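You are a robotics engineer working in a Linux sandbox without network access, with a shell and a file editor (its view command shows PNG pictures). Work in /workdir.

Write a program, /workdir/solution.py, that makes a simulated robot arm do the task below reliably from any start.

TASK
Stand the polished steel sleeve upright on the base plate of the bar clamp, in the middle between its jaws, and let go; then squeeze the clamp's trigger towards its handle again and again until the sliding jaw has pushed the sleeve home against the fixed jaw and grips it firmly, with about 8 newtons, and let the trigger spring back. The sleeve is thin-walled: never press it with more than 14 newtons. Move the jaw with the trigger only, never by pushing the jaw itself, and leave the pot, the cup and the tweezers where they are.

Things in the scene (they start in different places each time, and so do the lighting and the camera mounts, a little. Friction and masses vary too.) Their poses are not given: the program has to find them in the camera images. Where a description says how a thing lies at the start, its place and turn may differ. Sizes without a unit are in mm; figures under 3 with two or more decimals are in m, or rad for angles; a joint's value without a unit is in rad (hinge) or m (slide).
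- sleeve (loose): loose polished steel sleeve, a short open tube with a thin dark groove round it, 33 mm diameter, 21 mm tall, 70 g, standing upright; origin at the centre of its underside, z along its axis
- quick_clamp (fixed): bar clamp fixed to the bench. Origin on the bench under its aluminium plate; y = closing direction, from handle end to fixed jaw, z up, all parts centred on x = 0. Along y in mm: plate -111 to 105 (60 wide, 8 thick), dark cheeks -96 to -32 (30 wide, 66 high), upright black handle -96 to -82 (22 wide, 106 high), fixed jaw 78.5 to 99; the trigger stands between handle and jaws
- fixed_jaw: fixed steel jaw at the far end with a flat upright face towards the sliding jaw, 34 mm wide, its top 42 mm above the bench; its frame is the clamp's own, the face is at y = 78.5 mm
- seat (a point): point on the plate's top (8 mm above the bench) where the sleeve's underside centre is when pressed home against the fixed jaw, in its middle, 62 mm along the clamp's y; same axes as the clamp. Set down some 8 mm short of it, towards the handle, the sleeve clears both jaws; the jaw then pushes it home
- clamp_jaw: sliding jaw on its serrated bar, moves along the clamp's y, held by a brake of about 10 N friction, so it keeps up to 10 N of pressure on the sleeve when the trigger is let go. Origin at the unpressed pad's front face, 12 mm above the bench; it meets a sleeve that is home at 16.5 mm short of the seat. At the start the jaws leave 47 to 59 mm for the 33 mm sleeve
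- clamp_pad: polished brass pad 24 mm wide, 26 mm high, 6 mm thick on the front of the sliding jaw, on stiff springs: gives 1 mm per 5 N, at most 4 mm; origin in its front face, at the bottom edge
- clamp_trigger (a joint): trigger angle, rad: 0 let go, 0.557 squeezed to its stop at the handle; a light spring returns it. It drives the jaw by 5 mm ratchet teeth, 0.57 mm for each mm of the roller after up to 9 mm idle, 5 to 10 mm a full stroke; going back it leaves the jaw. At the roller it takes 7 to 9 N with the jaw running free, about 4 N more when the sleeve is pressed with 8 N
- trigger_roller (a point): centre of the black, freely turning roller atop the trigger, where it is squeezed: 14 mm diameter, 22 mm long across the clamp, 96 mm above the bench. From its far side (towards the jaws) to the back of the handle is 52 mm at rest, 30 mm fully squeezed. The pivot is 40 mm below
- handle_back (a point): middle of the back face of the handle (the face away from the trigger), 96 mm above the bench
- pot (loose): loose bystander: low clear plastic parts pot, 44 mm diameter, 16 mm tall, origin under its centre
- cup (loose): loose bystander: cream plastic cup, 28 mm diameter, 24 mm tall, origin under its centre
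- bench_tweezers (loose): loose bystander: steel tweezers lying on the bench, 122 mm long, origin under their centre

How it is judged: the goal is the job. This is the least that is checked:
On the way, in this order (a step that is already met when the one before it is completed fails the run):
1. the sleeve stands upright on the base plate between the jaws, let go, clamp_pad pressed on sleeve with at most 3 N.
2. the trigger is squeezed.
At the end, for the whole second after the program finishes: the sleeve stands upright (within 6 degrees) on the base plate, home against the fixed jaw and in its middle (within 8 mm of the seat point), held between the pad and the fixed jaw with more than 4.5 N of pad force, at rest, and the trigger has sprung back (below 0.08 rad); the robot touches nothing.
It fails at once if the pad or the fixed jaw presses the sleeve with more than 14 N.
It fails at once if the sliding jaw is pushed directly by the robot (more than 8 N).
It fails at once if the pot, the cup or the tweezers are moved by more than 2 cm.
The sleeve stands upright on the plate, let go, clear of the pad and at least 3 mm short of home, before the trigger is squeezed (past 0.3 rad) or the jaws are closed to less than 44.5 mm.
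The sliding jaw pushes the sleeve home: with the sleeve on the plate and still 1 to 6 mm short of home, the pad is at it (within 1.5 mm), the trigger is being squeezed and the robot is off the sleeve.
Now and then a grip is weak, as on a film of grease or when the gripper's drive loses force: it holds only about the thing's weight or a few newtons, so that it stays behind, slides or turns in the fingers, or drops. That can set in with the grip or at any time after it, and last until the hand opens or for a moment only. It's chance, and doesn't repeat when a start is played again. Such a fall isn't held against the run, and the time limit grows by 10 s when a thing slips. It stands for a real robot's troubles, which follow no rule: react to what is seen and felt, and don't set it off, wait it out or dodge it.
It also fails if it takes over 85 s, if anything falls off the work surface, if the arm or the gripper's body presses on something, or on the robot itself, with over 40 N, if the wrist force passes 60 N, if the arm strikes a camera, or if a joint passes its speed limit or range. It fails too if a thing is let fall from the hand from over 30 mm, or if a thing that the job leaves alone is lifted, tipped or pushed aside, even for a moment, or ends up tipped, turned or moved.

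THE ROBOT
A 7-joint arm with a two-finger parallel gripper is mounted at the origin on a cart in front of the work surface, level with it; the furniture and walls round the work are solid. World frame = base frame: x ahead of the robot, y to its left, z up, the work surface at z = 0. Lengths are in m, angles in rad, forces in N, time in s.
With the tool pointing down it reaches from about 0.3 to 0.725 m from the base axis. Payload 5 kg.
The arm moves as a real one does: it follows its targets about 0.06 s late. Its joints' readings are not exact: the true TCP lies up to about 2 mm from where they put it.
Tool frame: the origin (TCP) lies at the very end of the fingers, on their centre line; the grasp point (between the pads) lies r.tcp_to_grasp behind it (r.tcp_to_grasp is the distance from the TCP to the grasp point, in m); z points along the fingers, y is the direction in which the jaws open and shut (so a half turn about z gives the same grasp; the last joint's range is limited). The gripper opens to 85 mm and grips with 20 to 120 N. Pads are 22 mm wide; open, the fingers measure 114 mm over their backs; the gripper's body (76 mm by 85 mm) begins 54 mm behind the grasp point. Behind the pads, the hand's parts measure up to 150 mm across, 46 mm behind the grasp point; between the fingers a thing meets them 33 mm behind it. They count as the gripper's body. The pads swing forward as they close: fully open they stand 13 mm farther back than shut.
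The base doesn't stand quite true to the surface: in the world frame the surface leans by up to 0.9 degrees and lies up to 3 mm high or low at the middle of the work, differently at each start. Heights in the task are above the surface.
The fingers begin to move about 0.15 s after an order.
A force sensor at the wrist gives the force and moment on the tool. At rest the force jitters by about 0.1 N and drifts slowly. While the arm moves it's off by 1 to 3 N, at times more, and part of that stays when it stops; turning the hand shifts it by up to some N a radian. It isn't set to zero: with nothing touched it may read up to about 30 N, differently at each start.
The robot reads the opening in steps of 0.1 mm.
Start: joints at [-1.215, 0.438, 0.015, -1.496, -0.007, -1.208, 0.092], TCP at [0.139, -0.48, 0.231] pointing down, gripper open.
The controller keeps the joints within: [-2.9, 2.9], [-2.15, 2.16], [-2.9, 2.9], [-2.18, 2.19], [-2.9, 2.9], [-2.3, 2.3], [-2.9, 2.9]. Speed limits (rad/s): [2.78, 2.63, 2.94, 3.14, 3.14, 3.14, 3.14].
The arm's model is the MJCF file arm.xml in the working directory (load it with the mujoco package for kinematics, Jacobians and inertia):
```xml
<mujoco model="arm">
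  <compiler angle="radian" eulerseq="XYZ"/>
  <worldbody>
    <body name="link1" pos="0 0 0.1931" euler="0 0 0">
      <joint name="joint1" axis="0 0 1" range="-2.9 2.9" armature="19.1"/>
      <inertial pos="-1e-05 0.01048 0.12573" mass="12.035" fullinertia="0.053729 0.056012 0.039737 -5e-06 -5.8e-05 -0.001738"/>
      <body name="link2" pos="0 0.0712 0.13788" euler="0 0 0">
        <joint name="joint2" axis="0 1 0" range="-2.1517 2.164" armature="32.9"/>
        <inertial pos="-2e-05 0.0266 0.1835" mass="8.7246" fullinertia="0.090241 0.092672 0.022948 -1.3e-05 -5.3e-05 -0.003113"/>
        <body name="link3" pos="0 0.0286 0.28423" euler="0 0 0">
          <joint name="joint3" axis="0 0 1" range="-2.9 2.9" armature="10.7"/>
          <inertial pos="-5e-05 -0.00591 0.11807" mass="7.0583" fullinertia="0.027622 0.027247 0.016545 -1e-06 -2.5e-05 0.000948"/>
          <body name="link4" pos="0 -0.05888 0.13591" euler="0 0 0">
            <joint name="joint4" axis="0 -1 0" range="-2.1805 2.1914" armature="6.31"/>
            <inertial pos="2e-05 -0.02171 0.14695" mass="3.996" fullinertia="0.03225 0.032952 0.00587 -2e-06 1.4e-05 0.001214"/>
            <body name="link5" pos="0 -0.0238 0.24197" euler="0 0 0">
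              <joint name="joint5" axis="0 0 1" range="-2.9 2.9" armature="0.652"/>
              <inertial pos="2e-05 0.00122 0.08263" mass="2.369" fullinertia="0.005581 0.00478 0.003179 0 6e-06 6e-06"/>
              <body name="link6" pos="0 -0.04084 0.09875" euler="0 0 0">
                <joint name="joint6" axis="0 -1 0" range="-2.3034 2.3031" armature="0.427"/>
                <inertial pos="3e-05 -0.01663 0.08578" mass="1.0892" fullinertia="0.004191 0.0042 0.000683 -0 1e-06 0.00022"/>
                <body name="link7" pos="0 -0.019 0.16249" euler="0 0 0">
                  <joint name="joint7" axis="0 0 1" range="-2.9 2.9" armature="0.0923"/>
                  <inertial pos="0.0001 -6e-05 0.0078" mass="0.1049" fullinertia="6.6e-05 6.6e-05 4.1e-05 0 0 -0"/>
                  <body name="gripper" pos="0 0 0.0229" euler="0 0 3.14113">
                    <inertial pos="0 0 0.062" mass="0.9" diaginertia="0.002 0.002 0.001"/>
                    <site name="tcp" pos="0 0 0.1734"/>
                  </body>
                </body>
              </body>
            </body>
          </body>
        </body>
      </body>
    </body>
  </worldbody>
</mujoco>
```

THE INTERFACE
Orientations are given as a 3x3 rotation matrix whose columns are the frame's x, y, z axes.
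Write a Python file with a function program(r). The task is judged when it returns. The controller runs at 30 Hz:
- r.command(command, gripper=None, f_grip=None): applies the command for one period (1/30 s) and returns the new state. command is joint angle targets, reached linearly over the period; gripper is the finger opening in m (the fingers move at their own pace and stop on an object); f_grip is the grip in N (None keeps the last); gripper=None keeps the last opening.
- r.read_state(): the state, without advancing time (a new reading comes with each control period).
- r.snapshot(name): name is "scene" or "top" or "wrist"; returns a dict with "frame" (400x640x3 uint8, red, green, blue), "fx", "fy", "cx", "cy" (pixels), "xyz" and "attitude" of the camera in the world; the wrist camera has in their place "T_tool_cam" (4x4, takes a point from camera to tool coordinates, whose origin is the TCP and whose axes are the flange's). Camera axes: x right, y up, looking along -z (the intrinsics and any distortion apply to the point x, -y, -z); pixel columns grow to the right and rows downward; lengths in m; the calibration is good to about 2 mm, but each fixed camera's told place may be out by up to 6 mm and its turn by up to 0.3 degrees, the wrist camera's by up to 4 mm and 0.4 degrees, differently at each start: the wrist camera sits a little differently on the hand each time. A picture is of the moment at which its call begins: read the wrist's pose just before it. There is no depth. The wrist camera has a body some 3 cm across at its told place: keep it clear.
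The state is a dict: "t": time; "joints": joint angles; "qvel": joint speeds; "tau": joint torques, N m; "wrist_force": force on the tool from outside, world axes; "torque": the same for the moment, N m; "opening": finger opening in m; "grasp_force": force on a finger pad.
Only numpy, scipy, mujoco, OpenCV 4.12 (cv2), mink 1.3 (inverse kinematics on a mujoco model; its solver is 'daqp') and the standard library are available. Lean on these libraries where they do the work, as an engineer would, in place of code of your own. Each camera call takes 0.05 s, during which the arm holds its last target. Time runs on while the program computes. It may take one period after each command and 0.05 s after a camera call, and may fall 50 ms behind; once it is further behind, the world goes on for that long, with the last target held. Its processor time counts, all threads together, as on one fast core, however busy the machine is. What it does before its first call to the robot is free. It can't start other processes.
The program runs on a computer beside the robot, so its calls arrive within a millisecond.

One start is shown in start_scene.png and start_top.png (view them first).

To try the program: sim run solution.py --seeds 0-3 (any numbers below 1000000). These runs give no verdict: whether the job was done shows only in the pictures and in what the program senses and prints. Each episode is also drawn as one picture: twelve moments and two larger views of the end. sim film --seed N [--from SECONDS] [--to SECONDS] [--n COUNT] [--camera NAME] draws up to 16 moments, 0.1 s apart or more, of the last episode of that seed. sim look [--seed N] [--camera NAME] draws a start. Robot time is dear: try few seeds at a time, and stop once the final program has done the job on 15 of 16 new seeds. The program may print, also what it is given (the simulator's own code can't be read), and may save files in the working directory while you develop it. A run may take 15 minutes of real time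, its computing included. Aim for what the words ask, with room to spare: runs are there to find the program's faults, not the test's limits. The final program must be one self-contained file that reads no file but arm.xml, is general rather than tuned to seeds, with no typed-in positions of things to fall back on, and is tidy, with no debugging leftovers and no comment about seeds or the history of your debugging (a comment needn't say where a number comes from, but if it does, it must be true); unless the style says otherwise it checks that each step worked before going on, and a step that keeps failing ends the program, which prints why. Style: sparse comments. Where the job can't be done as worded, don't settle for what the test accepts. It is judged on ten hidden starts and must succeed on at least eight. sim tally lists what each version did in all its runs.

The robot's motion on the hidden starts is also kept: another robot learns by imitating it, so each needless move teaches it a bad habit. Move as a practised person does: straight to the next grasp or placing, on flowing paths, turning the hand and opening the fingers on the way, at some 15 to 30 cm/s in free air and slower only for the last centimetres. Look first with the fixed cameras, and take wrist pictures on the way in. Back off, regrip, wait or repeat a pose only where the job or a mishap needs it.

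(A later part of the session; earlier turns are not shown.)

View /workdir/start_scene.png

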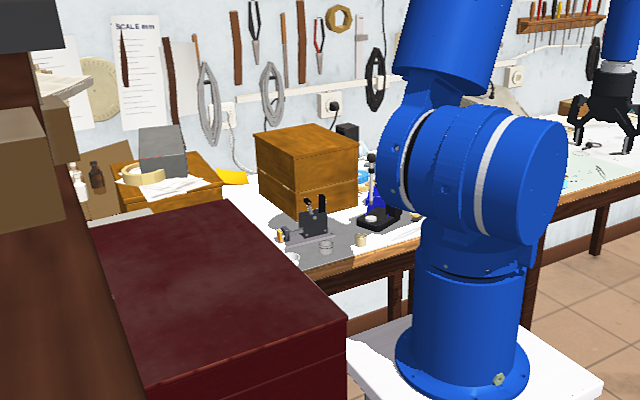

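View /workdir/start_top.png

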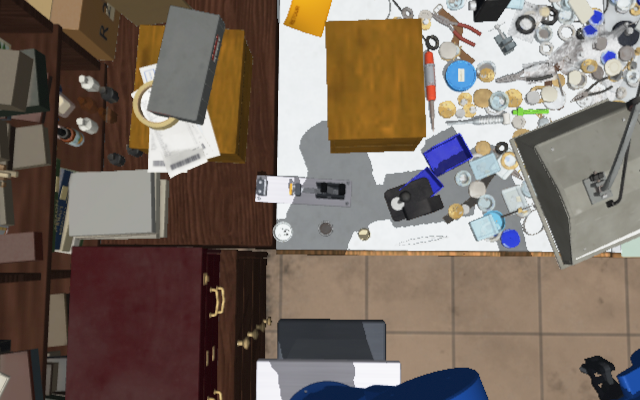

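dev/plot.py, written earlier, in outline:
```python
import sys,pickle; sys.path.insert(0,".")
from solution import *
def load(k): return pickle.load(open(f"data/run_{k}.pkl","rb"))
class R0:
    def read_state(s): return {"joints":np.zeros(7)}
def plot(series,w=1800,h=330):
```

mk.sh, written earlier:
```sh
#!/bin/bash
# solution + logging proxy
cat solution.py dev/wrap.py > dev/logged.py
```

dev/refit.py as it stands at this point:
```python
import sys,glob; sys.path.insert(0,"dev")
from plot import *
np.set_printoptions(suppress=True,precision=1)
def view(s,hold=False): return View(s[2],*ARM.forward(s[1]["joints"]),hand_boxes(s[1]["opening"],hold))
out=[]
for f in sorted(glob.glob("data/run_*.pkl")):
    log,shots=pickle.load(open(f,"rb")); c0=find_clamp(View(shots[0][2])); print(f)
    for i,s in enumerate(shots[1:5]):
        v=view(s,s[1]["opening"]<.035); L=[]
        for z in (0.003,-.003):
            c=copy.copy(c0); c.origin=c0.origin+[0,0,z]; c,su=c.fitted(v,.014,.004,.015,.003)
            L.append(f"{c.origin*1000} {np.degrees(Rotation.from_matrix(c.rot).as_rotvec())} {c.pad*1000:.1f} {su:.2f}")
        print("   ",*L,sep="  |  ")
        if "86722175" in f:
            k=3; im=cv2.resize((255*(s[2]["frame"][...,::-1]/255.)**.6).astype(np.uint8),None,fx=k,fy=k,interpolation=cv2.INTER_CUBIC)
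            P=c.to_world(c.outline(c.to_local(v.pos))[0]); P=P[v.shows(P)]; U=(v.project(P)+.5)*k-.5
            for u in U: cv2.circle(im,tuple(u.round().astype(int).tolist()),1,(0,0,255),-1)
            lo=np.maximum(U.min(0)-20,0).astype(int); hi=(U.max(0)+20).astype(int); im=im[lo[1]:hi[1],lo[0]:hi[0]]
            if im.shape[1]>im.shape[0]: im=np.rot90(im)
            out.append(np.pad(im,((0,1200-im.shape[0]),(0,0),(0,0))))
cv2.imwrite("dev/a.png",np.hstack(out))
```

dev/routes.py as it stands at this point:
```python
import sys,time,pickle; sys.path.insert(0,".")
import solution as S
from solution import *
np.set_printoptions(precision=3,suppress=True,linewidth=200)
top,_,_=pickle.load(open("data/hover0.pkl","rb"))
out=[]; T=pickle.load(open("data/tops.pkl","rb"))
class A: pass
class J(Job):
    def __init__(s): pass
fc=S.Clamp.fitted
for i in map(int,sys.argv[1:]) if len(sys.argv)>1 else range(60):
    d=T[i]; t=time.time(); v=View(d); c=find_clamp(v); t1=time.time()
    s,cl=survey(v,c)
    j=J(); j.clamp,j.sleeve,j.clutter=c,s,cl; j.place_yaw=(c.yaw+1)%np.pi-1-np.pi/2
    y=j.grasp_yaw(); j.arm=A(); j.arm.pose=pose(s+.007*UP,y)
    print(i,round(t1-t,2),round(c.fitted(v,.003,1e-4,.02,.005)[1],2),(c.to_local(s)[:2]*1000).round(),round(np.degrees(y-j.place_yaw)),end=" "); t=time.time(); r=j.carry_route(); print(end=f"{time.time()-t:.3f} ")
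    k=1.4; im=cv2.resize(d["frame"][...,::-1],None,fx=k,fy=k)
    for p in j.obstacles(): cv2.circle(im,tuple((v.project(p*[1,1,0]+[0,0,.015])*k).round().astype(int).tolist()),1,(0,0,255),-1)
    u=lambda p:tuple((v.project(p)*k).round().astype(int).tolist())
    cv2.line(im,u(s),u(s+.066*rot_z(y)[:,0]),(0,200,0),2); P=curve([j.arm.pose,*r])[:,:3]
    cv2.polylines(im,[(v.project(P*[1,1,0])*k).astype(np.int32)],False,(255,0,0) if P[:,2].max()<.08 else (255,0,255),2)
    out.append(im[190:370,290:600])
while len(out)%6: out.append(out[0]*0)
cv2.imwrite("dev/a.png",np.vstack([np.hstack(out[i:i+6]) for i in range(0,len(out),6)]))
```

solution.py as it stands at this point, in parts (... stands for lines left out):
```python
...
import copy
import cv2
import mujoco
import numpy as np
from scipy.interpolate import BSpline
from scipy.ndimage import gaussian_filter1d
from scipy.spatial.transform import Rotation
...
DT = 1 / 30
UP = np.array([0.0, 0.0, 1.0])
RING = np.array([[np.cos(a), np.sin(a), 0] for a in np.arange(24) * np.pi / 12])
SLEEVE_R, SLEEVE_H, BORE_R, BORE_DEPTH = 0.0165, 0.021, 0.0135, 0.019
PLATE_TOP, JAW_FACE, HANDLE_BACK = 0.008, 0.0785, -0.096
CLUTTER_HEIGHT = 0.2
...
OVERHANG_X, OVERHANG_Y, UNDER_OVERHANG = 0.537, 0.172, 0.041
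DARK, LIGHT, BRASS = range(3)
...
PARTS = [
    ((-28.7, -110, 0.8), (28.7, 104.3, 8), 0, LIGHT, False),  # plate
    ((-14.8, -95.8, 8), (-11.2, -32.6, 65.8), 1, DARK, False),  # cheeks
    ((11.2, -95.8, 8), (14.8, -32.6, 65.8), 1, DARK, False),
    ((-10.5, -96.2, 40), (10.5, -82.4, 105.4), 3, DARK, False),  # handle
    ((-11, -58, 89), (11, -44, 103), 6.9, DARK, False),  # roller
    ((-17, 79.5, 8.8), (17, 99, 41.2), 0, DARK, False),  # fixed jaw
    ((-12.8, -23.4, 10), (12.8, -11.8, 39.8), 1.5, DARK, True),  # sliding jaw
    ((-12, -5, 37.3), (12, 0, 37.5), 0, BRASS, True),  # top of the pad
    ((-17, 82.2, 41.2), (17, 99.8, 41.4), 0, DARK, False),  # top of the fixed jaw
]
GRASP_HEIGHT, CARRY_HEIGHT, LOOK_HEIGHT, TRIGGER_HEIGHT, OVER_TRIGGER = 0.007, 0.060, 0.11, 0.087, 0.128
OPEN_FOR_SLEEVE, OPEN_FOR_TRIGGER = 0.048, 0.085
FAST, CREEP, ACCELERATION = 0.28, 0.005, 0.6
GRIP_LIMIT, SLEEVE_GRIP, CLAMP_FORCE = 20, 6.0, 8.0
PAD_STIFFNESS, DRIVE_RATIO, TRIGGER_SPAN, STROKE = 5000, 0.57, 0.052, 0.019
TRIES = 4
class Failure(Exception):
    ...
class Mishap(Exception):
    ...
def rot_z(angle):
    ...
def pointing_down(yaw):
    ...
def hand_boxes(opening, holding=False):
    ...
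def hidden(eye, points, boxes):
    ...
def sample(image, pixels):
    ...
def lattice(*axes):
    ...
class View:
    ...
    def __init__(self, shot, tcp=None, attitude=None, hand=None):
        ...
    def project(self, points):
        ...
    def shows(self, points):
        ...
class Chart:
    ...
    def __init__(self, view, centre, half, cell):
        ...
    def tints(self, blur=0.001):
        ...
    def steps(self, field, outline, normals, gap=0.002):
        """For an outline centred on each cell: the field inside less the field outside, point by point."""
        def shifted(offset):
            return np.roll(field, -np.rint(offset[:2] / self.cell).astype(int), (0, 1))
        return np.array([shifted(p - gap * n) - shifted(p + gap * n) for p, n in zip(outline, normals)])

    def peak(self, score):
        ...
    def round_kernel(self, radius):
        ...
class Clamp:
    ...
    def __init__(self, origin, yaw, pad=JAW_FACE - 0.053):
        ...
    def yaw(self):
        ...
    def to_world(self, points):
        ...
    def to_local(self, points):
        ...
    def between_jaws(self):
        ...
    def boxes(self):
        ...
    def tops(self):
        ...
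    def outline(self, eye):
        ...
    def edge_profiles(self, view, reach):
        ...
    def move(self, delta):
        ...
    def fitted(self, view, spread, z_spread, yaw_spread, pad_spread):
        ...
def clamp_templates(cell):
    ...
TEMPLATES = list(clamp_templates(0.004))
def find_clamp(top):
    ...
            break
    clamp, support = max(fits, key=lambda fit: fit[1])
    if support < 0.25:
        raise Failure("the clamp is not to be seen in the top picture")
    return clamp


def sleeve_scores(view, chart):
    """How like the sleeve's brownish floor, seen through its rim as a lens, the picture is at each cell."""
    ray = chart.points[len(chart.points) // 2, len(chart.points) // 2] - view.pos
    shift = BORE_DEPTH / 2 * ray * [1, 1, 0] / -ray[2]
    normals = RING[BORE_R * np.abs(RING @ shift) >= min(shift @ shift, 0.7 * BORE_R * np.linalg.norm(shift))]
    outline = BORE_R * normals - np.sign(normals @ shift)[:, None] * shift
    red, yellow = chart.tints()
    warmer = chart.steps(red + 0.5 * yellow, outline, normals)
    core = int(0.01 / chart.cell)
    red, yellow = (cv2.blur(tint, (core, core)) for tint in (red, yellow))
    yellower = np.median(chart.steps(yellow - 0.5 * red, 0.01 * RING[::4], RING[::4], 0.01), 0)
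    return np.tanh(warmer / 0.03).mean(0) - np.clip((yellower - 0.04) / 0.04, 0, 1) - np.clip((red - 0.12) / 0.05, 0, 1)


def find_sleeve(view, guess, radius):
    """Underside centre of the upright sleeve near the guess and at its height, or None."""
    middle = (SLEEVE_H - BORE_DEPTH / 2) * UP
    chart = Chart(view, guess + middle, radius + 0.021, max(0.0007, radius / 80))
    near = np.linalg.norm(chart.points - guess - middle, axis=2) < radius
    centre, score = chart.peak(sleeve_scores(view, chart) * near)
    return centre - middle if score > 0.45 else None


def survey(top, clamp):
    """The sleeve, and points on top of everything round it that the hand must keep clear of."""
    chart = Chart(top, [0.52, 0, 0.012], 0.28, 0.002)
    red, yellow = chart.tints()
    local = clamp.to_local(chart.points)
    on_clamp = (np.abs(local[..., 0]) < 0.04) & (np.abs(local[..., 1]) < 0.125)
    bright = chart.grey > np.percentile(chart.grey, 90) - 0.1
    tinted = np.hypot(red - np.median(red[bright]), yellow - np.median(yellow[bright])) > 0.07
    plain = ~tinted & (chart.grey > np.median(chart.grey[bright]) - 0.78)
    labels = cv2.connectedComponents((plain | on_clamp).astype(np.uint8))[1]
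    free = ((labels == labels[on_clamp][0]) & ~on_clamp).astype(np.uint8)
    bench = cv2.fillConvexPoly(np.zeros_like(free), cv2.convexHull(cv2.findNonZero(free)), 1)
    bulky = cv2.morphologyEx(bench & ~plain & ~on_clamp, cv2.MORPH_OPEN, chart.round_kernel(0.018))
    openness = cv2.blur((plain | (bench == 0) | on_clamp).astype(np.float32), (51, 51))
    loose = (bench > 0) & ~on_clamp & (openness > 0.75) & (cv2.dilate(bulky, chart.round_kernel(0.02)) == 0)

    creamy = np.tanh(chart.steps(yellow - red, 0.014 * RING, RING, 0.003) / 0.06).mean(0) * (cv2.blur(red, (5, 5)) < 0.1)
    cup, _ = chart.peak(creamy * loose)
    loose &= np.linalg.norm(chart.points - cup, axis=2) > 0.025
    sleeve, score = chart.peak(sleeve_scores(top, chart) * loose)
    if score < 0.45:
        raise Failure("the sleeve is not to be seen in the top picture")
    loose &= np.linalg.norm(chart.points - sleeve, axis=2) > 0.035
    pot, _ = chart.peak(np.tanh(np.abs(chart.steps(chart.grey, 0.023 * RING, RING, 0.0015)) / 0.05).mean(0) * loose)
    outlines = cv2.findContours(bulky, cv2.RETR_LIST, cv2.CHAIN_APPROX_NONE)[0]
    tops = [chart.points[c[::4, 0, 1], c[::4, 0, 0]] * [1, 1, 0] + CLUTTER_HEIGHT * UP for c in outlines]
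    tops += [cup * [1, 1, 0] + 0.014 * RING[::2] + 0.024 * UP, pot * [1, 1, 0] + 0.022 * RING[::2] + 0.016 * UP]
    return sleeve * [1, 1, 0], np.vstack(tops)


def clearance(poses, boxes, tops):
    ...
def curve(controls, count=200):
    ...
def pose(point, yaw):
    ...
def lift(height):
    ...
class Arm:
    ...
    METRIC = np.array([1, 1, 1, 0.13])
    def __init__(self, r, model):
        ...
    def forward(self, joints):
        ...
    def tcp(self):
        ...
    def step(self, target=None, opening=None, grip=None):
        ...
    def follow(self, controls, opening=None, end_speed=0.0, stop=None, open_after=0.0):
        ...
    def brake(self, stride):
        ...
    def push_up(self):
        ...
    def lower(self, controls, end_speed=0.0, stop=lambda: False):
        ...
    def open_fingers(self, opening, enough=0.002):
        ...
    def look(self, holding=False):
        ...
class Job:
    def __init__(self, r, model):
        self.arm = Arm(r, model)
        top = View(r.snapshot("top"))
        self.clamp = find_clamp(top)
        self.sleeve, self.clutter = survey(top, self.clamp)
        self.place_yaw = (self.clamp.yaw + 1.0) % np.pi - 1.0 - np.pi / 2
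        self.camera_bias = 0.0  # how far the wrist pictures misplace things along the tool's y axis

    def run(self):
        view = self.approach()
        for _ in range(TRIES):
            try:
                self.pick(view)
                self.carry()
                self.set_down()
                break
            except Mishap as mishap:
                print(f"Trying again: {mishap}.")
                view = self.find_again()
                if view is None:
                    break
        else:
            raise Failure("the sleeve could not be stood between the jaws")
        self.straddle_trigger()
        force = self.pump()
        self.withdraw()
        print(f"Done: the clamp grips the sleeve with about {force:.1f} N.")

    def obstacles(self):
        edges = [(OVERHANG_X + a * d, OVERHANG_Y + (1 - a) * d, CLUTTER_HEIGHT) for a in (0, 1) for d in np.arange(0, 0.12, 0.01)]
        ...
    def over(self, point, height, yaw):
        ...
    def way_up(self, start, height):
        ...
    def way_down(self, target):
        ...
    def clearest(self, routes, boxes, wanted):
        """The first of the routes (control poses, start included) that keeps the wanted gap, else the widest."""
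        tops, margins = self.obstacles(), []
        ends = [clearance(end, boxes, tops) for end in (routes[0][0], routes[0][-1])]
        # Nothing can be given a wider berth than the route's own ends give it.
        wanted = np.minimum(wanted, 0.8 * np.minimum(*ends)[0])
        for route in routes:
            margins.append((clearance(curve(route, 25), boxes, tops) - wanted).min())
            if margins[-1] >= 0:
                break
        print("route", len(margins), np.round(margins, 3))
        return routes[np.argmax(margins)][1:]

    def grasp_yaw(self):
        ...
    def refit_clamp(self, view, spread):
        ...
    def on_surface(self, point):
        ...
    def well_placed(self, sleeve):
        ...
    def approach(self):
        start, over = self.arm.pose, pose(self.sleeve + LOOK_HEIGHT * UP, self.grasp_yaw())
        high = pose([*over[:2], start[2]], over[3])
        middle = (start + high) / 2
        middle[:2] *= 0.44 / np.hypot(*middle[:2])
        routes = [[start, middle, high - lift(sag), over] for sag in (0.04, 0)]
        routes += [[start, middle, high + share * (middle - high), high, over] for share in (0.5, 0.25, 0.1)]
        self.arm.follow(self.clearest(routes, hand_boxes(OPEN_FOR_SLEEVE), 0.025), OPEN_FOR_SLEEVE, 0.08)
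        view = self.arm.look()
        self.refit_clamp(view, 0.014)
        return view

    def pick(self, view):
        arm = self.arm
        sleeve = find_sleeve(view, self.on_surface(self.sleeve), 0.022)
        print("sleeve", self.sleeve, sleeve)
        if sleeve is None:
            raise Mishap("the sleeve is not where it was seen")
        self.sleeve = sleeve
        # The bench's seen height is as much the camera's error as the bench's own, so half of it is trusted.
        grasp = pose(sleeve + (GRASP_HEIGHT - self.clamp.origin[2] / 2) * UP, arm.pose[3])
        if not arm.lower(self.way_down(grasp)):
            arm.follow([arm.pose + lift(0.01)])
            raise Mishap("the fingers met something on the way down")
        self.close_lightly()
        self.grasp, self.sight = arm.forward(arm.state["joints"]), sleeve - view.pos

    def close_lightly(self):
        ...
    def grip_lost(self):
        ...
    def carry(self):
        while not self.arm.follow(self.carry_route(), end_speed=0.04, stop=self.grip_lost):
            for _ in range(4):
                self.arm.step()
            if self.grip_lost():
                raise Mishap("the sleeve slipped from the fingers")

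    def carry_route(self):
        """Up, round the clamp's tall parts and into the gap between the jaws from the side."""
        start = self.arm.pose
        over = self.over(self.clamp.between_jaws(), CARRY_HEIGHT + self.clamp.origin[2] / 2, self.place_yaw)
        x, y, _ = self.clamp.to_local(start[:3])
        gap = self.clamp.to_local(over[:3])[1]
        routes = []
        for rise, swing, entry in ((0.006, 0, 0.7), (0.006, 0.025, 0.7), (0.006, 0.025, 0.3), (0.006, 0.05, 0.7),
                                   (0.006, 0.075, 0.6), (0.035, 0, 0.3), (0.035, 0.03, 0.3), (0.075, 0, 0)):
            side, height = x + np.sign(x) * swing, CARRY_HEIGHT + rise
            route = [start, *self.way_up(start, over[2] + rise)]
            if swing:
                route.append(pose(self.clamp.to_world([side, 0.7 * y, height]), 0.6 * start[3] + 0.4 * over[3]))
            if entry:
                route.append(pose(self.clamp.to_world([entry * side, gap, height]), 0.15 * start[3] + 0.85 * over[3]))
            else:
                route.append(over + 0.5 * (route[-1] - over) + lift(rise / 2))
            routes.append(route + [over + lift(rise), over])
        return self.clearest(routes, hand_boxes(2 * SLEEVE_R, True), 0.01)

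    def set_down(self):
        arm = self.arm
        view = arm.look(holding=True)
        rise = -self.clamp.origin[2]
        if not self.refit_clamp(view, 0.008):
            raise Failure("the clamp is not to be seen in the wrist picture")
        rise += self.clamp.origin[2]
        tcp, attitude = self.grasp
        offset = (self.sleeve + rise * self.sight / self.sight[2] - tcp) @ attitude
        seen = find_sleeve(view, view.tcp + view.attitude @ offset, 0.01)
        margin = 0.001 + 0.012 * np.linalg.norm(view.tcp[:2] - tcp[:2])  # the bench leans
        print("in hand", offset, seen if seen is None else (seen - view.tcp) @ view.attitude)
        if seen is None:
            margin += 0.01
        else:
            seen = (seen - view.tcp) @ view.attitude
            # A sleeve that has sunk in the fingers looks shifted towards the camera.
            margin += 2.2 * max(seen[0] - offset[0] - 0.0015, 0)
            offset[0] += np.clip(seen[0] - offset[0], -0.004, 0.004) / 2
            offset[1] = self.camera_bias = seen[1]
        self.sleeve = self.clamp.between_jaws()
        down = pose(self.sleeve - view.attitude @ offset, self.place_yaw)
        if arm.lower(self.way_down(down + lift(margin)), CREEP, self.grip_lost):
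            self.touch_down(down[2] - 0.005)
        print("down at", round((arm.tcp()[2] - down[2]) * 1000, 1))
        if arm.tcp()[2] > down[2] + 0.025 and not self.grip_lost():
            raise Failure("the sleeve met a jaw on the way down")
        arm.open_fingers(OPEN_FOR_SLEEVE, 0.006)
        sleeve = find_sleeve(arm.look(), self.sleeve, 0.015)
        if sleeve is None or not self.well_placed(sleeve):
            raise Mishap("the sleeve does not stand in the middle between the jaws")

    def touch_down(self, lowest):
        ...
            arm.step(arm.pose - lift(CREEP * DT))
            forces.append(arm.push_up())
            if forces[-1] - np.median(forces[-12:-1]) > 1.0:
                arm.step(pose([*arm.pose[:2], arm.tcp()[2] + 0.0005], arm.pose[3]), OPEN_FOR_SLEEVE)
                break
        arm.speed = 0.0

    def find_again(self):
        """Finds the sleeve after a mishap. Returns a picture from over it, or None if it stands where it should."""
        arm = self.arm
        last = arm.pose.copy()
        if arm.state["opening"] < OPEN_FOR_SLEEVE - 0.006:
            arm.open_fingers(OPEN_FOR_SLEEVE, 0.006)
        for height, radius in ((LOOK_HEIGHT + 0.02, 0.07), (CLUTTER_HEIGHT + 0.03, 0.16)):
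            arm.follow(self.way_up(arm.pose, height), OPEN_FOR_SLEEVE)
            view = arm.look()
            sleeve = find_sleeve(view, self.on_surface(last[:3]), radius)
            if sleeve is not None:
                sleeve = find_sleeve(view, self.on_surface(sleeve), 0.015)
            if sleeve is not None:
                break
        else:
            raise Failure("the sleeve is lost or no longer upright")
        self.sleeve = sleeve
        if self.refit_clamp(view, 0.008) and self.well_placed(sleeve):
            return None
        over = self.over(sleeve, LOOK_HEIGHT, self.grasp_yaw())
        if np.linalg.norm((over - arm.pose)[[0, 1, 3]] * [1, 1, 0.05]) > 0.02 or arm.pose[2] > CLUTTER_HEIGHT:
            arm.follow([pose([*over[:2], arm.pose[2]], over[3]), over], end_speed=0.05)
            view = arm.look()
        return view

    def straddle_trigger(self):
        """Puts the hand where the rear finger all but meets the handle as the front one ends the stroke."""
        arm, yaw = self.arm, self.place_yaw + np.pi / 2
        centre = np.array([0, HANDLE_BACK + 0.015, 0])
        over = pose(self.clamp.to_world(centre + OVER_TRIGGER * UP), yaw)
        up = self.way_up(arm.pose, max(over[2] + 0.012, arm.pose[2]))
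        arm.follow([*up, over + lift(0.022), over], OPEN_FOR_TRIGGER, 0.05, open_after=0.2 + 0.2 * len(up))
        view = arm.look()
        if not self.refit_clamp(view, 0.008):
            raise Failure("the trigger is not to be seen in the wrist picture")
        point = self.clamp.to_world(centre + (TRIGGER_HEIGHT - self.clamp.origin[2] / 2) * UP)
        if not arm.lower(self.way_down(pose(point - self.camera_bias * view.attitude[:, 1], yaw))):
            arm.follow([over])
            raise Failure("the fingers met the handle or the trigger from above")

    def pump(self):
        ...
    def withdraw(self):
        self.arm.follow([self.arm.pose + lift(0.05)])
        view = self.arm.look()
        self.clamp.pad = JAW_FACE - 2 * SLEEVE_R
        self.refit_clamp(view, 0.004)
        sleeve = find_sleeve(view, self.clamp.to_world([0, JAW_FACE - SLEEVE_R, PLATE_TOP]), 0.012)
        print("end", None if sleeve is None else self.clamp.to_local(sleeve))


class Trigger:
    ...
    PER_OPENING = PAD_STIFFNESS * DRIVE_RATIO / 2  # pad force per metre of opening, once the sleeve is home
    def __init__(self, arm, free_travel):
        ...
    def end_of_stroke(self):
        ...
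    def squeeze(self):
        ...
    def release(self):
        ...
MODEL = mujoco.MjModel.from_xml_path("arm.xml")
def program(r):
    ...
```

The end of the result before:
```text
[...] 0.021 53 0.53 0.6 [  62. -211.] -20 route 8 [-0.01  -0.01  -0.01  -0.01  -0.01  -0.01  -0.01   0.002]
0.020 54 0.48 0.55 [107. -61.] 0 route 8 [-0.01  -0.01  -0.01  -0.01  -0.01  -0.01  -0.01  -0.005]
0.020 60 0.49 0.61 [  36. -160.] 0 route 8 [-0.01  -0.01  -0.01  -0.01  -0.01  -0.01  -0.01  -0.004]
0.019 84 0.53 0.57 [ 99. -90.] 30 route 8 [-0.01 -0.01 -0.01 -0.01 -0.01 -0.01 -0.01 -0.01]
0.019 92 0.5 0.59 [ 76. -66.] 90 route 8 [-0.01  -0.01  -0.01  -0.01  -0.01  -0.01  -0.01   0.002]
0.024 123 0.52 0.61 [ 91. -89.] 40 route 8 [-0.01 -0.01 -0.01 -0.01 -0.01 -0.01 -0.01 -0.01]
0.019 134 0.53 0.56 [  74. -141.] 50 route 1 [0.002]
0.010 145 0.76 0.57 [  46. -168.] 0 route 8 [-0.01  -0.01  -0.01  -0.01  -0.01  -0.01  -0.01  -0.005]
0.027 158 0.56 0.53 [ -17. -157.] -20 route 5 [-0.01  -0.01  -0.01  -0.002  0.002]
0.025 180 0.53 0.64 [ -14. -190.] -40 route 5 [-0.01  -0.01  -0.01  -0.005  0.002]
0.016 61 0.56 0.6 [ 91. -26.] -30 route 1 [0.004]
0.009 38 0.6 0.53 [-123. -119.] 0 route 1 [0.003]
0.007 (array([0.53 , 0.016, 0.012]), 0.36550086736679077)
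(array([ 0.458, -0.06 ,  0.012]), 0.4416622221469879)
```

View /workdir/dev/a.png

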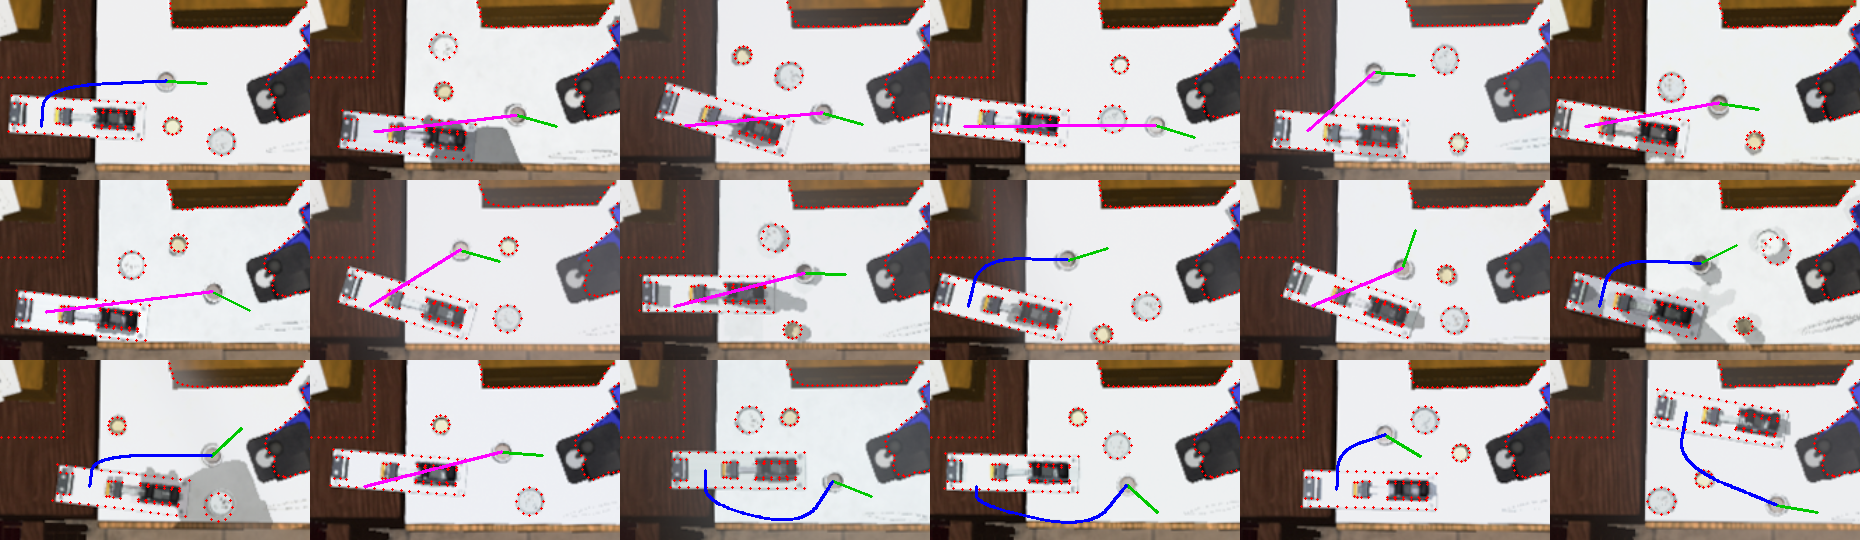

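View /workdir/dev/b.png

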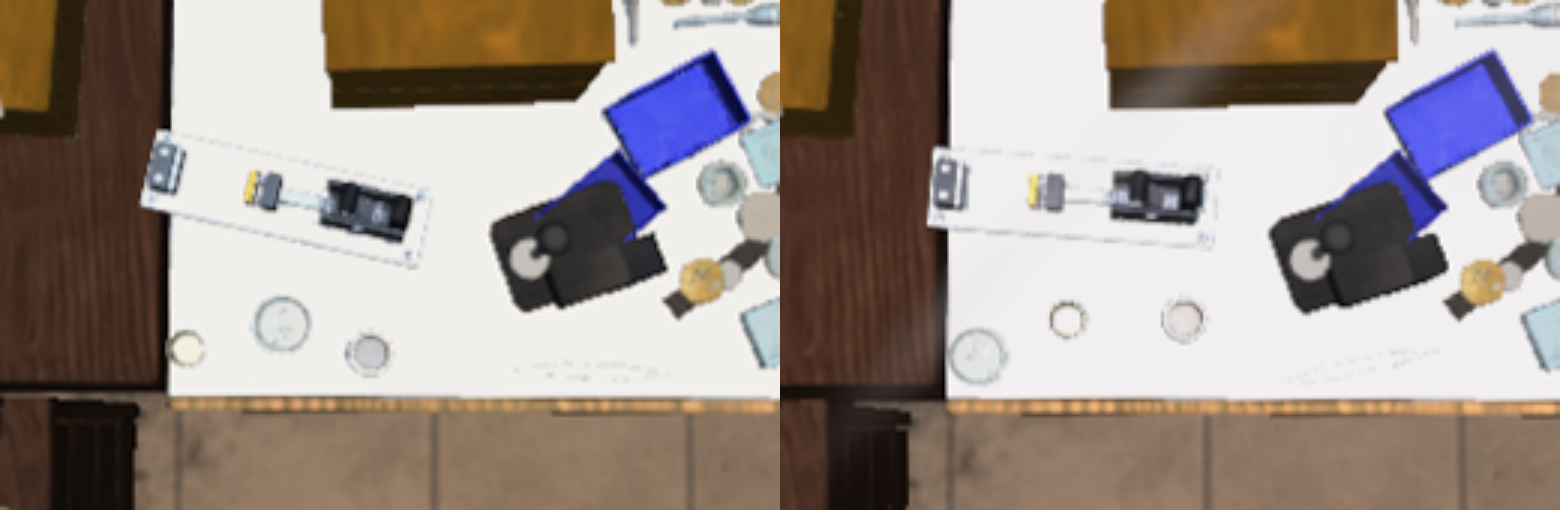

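```bash
cd /workdir; python - <<'E'
exec(open("dev/ed.py").read())
between("def sleeve_scores","def find_sleeve",'''def sleeve_scores(view, chart):
    """How like the sleeve each cell is: a bright rim, with the brownish floor seen through it as a lens."""
    ray = chart.points[len(chart.points) // 2, len(chart.points) // 2] - view.pos
    shift = BORE_DEPTH / 2 * ray * [1, 1, 0] / -ray[2]
    normals = RING[BORE_R * np.abs(RING @ shift) >= min(shift @ shift, 0.7 * BORE_R * np.linalg.norm(shift))]
    lens = BORE_R * normals - np.sign(normals @ shift)[:, None] * shift
    red, yellow = chart.tints()
    floor = np.tanh(chart.steps(red + 0.5 * yellow, lens, normals) / 0.03).mean(0)
    grey = cv2.GaussianBlur(chart.grey, None, 0.0007 / chart.cell)
    rim = np.tanh(chart.steps(grey, BORE_R * RING + shift, RING, 0.0015) / -0.06).mean(0)
    core = int(0.01 / chart.cell)
    red, yellow = (cv2.blur(tint, (core, core)) for tint in (red, yellow))
    yellower = np.median(chart.steps(yellow - 0.5 * red, 0.01 * RING[::4], RING[::4], 0.01), 0)
    return (floor + rim) / 2 - np.clip((yellower - 0.04) / 0.04, 0, 1) - np.clip((red - 0.12) / 0.05, 0, 1)


''')
rep("""    return centre - middle if score > 0.45 else None""","""    print("score", round(score, 2))
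    return centre - middle if score > 0.45 else None""")
rep("""    if score < 0.45:
        raise""","""    print(round(score,2),round(chart.peak(sleeve_scores(top, chart) * loose*(np.linalg.norm(chart.points - sleeve, axis=2) > 0.012))[1],2),round(creamy[loose].max(),2)) #DBG
    if score < 0.25:
        raise""")
rep("return sleeve * [1, 1, 0], np.vstack(tops)","return sleeve * [1, 1, 0], np.vstack(tops), chart.points[bench > 0, 0].min()")
rep('"""The sleeve, and points on top of everything round it that the hand must keep clear of."""','"""The sleeve, points on top of everything round it that the hand must keep clear of, and the bench\'s near edge."""')
rep("self.sleeve, self.clutter = survey","self.sleeve, self.clutter, self.bench_edge = survey")
between("    def carry_route","    def set_down",'''    def carry_route(self):
        """Up and round the clamp's tall parts into the gap from the side, or failing that over the top."""
        start, clamp = self.arm.pose, self.clamp
        over = self.over(clamp.between_jaws(), CARRY_HEIGHT + clamp.origin[2] / 2, self.place_yaw)
        (x, y, _), (end_x, end_y, _) = clamp.to_local([start[:3], over[:3]])

        def route(rise, *vias):
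            height = over[2] + rise
            vias = [pose([*clamp.to_world([u, v, 0])[:2], height], start[3] + turned * (over[3] - start[3])) for u, v, turned in vias]
            return [start, *self.way_up(start, height), *vias, over + lift(rise), over]

        routes = [route(0.006, (0.7 * x, end_y, 0.85))]
        for swing in (0.025, 0.05, 0.075):
            side = x + np.sign(x) * swing
            routes.append(route(0.006, (side, 0.7 * y, 0.4), (0.65 * side, end_y, 0.85)))
        routes = [r for r in routes if curve(r)[:, 0].min() > min(self.bench_edge + 0.02, start[0] - 0.005)]
        routes += [route(0.075, (x + share * (end_x - x), y + 0.5 * (end_y - y), 0.6)) for share in (0.5, 0.8, 1.1)]
        return self.clearest(routes, hand_boxes(2 * SLEEVE_R, True), 0.01)

''')
rep("return routes[np.argmax(margins)][1:]","return routes[len(margins) - 1 - np.argmax(margins[::-1])][1:]")
save()
E
sed -i 's/s,cl=survey(v,c)/s,cl,edge=survey(v,c)/; s/j.clamp,j.sleeve,j.clutter=c,s,cl/j.clamp,j.sleeve,j.clutter,j.bench_edge=c,s,cl,edge/; s/else range(60)/else range(200)/' dev/routes.py
OMP_NUM_THREADS=1 python dev/routes.py > dev/o.txt; grep -oE '[0-9.]+ [0-9.-]+ [0-9.]+$' dev/o.txt | awk '{print $1-$2,$0,NR-1}' | sort -n | head -8;  grep -oE '[0-9.]+ [0-9.-]+ [0-9.]+$' dev/o.txt | awk '{print $0,NR-1}' | sort -n | head -4;  grep -oE '[0-9.]+ [0-9.-]+ [0-9.]+$' dev/o.txt | awk '{print $3,NR-1}' | sort -n | head -4; grep route dev/o.txt | grep -E -- '-0\.[0-9]* *\]$'
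OMP_NUM_THREADS=1 python dev/routes.py 7 14 21 32 42 48 53 54 60 84 92 123 134 145 158 180 78 95 >/dev/null
cat > dev/wr.py <<'E'
import sys,glob,time; sys.path.insert(0,"dev")
from plot import *
np.set_printoptions(suppress=True,precision=1)
def view(s,hold=False): return View(s[2],*ARM.forward(s[1]["joints"]),hand_boxes(s[1]["opening"],hold))
for f in sorted(glob.glob("data/run_*.pkl")):
    log,shots=pickle.load(open(f,"rb")); v=View(shots[0][2]); c=find_clamp(v); s,_,_=survey(v,c)
    t=time.time(); print(f,find_sleeve(view(shots[1]),s,.022)*1000,time.time()-t)
    if len(shots)>3:
        v=view(shots[2]); find_sleeve(v,v.tcp-[0,0,.005],.01); find_sleeve(view(shots[3]),c.between_jaws(),.015)
        print("none:"); find_sleeve(view(shots[3]),c.between_jaws()+[-.06,-.03,0],.02); find_sleeve(view(shots[1]),c.between_jaws(),.04)
E
OMP_NUM_THREADS=1 python dev/wr.py | tr '\n' ' ' | sed 's/data/\n/g'
```

View /workdir/dev/a.png

```text
0.16 0.31 0.15 0.44 78
0.19 0.4 0.21 0.42 95
0.29 0.43 0.14 0.47 169
0.34 0.49 0.15 0.4 93
0.37 0.55 0.18 0.37 99
0.37 0.58 0.21 0.44 8
0.38 0.51 0.13 0.45 64
0.39 0.54 0.15 0.4 32
0.31 0.15 0.44 78
0.4 0.21 0.42 95
0.43 0.14 0.47 169
0.49 0.15 0.4 93
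0.28 58
0.29 72
0.3 121
0.3 165
0.79 0.16 0.48 score 0.98 
/run_84269833.pkl [480.4 -89.5   0. ] 0.034885406494140625 score 0.98 score 0.94 none: score 0.09 score 0.16 0.82 0.27 0.41 score 0.99 
/run_84896619.pkl [495.1  -5.8   0. ] 0.028657197952270508 0.68 0.16 0.37 score 0.97 
/run_85053388.pkl [531.7   7.1   0. ] 0.03419923782348633 0.74 0.21 0.38 score 0.92 
/run_85673890.pkl [480.8  22.3   0. ] 0.032022953033447266 score 0.87 score 0.85 none: score 0.05 score 0.31 0.77 0.23 0.41 score 0.93 
/run_85964078.pkl [473.9 -62.6   0. ] 0.03035569190979004 score 0.94 score 0.94 none: score 0.11 score 0.32 0.67 0.14 0.4 score 0.87 
/run_86722175.pkl [481.2  81.3   0. ] 0.02482008934020996 score 0.96 score 0.96 none: score 0.1 score 0.25 0.54 0.15 0.42 score 0.91 
/run_86970515.pkl [459.8 -93.6   0. ] 0.02778339385986328 0.84 0.26 0.36 score 0.88 
/run_89682131.pkl [438.   93.3   0. ] 0.06777596473693848 score 0.85 score 0.9 none: score 0.13 score 0.35
```

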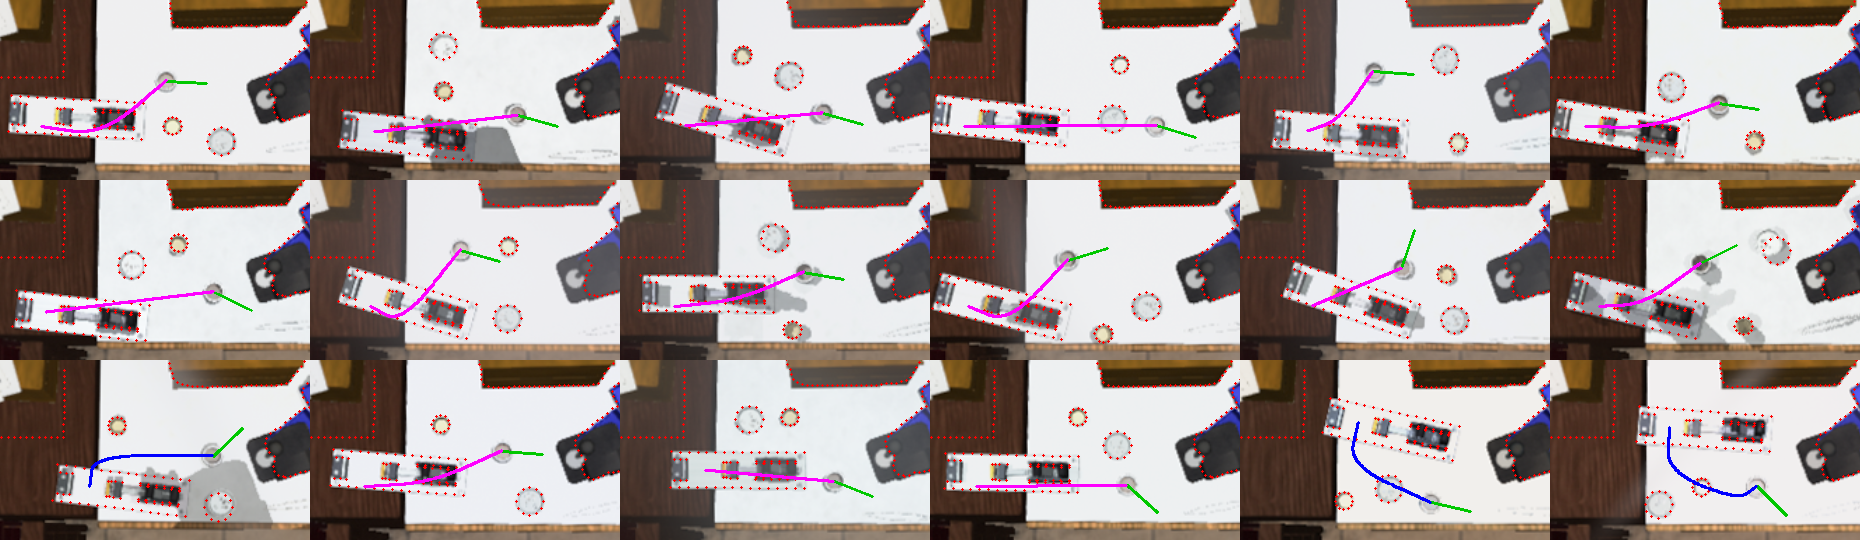

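```bash
cd /workdir; python - <<'E'
exec(open("dev/ed.py").read())
s="".join(l for l in s.splitlines(True) if "#DBG" not in l)
rep("    if score < 0.25:\n","    if score < 0.2:\n")
between("        def shifted(offset):","    def peak",'''        size, border = len(field), int(0.03 / self.cell)
        padded = np.pad(field, border, mode="edge")

        def shifted(offsets):
            cells = np.rint(offsets[:, :2] / self.cell).astype(int) + border
            return np.array([padded[i:i + size, j:j + size] for i, j in cells])
        return shifted(outline - gap * normals) - shifted(outline + gap * normals)

''')
between("    def run(self):","        self.straddle_trigger()",'''    def run(self):
        self.approach()
        for attempt in range(TRIES):
            try:
                if attempt == 0:
                    self.sight_sleeve()
                elif self.find_again():
                    break
                self.pick()
                self.carry()
                self.set_down()
                break
            except Mishap as mishap:
                print(f"Mishap: {mishap}.")
        else:
            raise Failure("the sleeve could not be stood between the jaws")
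''')
between("""        view = self.arm.look()
        self.refit_clamp(view, 0.014)""","        # The bench's seen height",'''
    def sight_sleeve(self):
        """Sees the sleeve from above, which also shows by how much the top picture was out."""
        view = self.arm.look()
        sleeve = find_sleeve(view, self.sleeve, 0.026)
        print("sleeve", self.sleeve, sleeve)
        if sleeve is None:
            raise Mishap("the sleeve is not where it was seen")
        self.clamp.origin += sleeve - self.sleeve
        self.clutter += sleeve - self.sleeve
        self.refit_clamp(view, 0.008)
        self.sight = sleeve - view.pos
        self.sleeve = sleeve + self.clamp.origin[2] * self.sight / self.sight[2]

    def pick(self):
        arm, sleeve = self.arm, self.sleeve
''')
rep("""        self.grasp, self.sight = arm.forward(arm.state["joints"]), sleeve - view.pos""","""        self.grasp = arm.forward(arm.state["joints"])""")
between("    def find_again","    def straddle_trigger",'''    def find_again(self):
        """Finds the sleeve after a mishap and brings the hand over it; True if it already stands as it should."""
        arm, last = self.arm, self.arm.pose[:3]
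        if arm.state["opening"] < OPEN_FOR_SLEEVE - 0.006:
            arm.open_fingers(OPEN_FOR_SLEEVE, 0.006)
        for height, radius in ((OVER_TRIGGER, 0.07), (CLUTTER_HEIGHT + 0.03, 0.16)):
            arm.follow(self.way_up(arm.pose, max(height, arm.pose[2] + 0.002)), OPEN_FOR_SLEEVE)
            view = arm.look()
            self.refit_clamp(view, 0.008)
            rough = find_sleeve(view, self.on_surface(last), radius)
            sleeve = None if rough is None else find_sleeve(view, self.on_surface(rough), 0.012)
            if sleeve is not None:
                break
        else:
            raise Failure("the sleeve is lost or no longer upright")
        if self.well_placed(sleeve):
            return True
        self.sleeve, self.sight = sleeve, sleeve - view.pos
        over = self.over(sleeve, OVER_TRIGGER, self.grasp_yaw())
        if np.linalg.norm((over - arm.pose) * Arm.METRIC) > 0.015:
            arm.follow([pose([*over[:2], arm.pose[2]], over[3]), over - lift(0.01)], end_speed=0.04)
            view = arm.look()
            closer = find_sleeve(view, sleeve, 0.015)
            if closer is not None:
                self.sleeve, self.sight = closer, closer - view.pos
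        return False

''')
save()
E
dev/mk.sh; for s in 7 32 145 78; do sim run dev/logged.py --seeds $s; done
```

```text
seed 7: ran (17.62 s, 0.18 s of it while the program computed)
  peaks (forces smoothed over 0.04 s; joint_speed as a share of its limit): {'wrist_N': 12.04, 'joint_speed': 0.67}
  printed:
    route 2 [-0.003  0.004]
    score 0.96
    sleeve [0.532 0.006 0.   ] [0.5326 0.0066 0.    ]
    clamp [471.8 153.5  -1.2] [ 0.   0.  -3.1] 28.0 0.7
    route 7 [-0.01  -0.01  -0.01  -0.01  -0.01  -0.002  0.002]
    clamp [473.8 151.4   9.3] [ 0.5 -0.2 -2.7] 27.0 0.65
    score 0.93
    in hand [ 0.0033  0.0006 -0.0023] [ 0.0062 -0.0022 -0.0023]
    down at 1.5
    score 0.96
    placed -0.3 0.4
    clamp [470.8 153.3   2.9] [ 0.6  0.1 -3.1] 28.1 0.65
    stroke 0.073128 0.035244000000000004 travel 8.8 17.4 p 0.0 7.799551784992218
    stroke 0.073128 0.035244000000000004 travel 19.1 17.4 p 7.37 7.799551784992218
    clamp [470.7 153.3   2.7] [ 0.5  0.2 -3. ] 45.0 0.58
    score 0.6
    end [-0.0001  0.0626  0.008 ]
    Done: the clamp grips the sleeve with about 7.4 N.
    log 85053388
seed 7 drawn, picture: /workdir/pics/film_15_7.png
1 run
seed 32: ran (17.73 s, 0.17 s of it while the program computed)
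  peaks (forces smoothed over 0.04 s; joint_speed as a share of its limit): {'wrist_N': 12.55, 'joint_speed': 0.66}
  printed:
    route 3 [-0.006 -0.001  0.003]
    score 0.91
    sleeve [ 0.458 -0.08   0.   ] [ 0.4593 -0.0934  0.    ]
    clamp [466. 160.   0.] [ 0.  -0.  -6.2] 28.5 0.0
    route 5 [-0.01  -0.01  -0.01  -0.01   0.002]
    clamp [467.2 160.8   9.5] [ 0.3  0.2 -6.1] 26.9 0.6
    score 0.95
    in hand [ 0.0022  0.0007 -0.002 ] [ 0.0036 -0.0013 -0.002 ]
    down at -0.2
    score 0.97
    placed -0.3 -0.3
    clamp [467.3 162.9   2. ] [ 0.1  0.  -6.2] 28.5 0.57
    stroke 0.07207200000000001 0.034188 travel 8.5 17.0 p 0.0 7.862893044948578
    stroke 0.07207200000000001 0.034848000000000004 travel 18.7 17.0 p 7.81 7.855700254440308
    clamp [467.3 163.    2.2] [ 0.1 -0.2 -6.3] 45.1 0.58
    score 0.55
    end [0.0005 0.0627 0.008 ]
    Done: the clamp grips the sleeve with about 7.8 N.
    log 86970515
seed 32 drawn, picture: /workdir/pics/film_16_32.png
1 run
seed 145: ran (18.9 s, 0.2 s of it while the program computed)
  peaks (forces smoothed over 0.04 s; joint_speed as a share of its limit): {'wrist_N': 12.47, 'joint_speed': 0.67}
  printed:
    route 2 [-0.012  0.007]
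    score 0.98
    sleeve [ 0.508 -0.032  0.   ] [ 0.5135 -0.0356  0.    ]
    clamp [479.7 134.9   1.6] [-0.1 -0.3 -4.3] 21.4 0.78
    route 6 [-0.01  -0.01  -0.01  -0.01  -0.005  0.001]
    clamp [480.6 134.1   2.1] [-0.3 -0.5 -4.3] 21.5 0.65
    score 0.98
    in hand [0.0002 0.0004 0.0062] [ 0.0003 -0.0008  0.0062]
    down at -1.5
    score 0.98
    placed -0.2 -1.0
    clamp [477.1 132.9   0.1] [-0.4 -0.  -4.2] 21.7 0.69
    stroke 0.073128 0.035244000000000004 travel 10.0 23.8 p 0.0 7.877903580665588
    stroke 0.073128 0.035244000000000004 travel 20.4 23.8 p 0.0 7.877903580665588
    stroke 0.073128 0.051216000000000005 travel 25.8 23.8 p 7.87 7.877903580665588
    clamp [476.9 132.8   0.2] [-0.4  0.2 -4. ] 45.2 0.62
    score 0.58
    end [0.002  0.0627 0.008 ]
    Done: the clamp grips the sleeve with about 7.9 N.
    log 85221533
seed 145 drawn, picture: /workdir/pics/film_17_145.png
1 run
seed 78: ran (16.9 s, 0.13 s of it while the program computed)
  peaks (forces smoothed over 0.04 s; joint_speed as a share of its limit): {'wrist_N': 12.47, 'joint_speed': 0.66}
  printed:
    route 1 [0.03]
    score 0.81
    sleeve [ 0.436 -0.034  0.   ] [ 0.4289 -0.0334  0.    ]
    clamp [549.4  36.6  -5.1] [  0.5   0.  -12.3] 26.0 0.73
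    route 1 [0.004]
    clamp [547.5  35.4  -0.5] [  0.5  -0.2 -12.2] 25.9 0.88
    score 0.98
    in hand [0.0014 0.0004 0.0056] [0.0004 0.0015 0.0055]
    down at 1.0
    score 0.95
    placed 0.3 0.5
    clamp [545.   32.6  -1.5] [  0.7   0.1 -12.2] 25.5 0.66
    stroke 0.073128 0.035376000000000005 travel 6.1 20.0 p 0.0 7.9965198040008545
    stroke 0.073128 0.035244000000000004 travel 16.4 20.0 p 0.0 7.898274064064026
    stroke 0.073128 0.051480000000000005 travel 22.1 20.0 p 7.88 7.898274064064026
    clamp [545.   32.5  -1.5] [  0.7   0.2 -12.2] 45.2 0.62
    score 0.62
    end [0.0011 0.0629 0.008 ]
    Done: the clamp grips the sleeve with about 7.9 N.
    log 85175062
seed 78 drawn, picture: /workdir/pics/film_18_78.png
1 run
```

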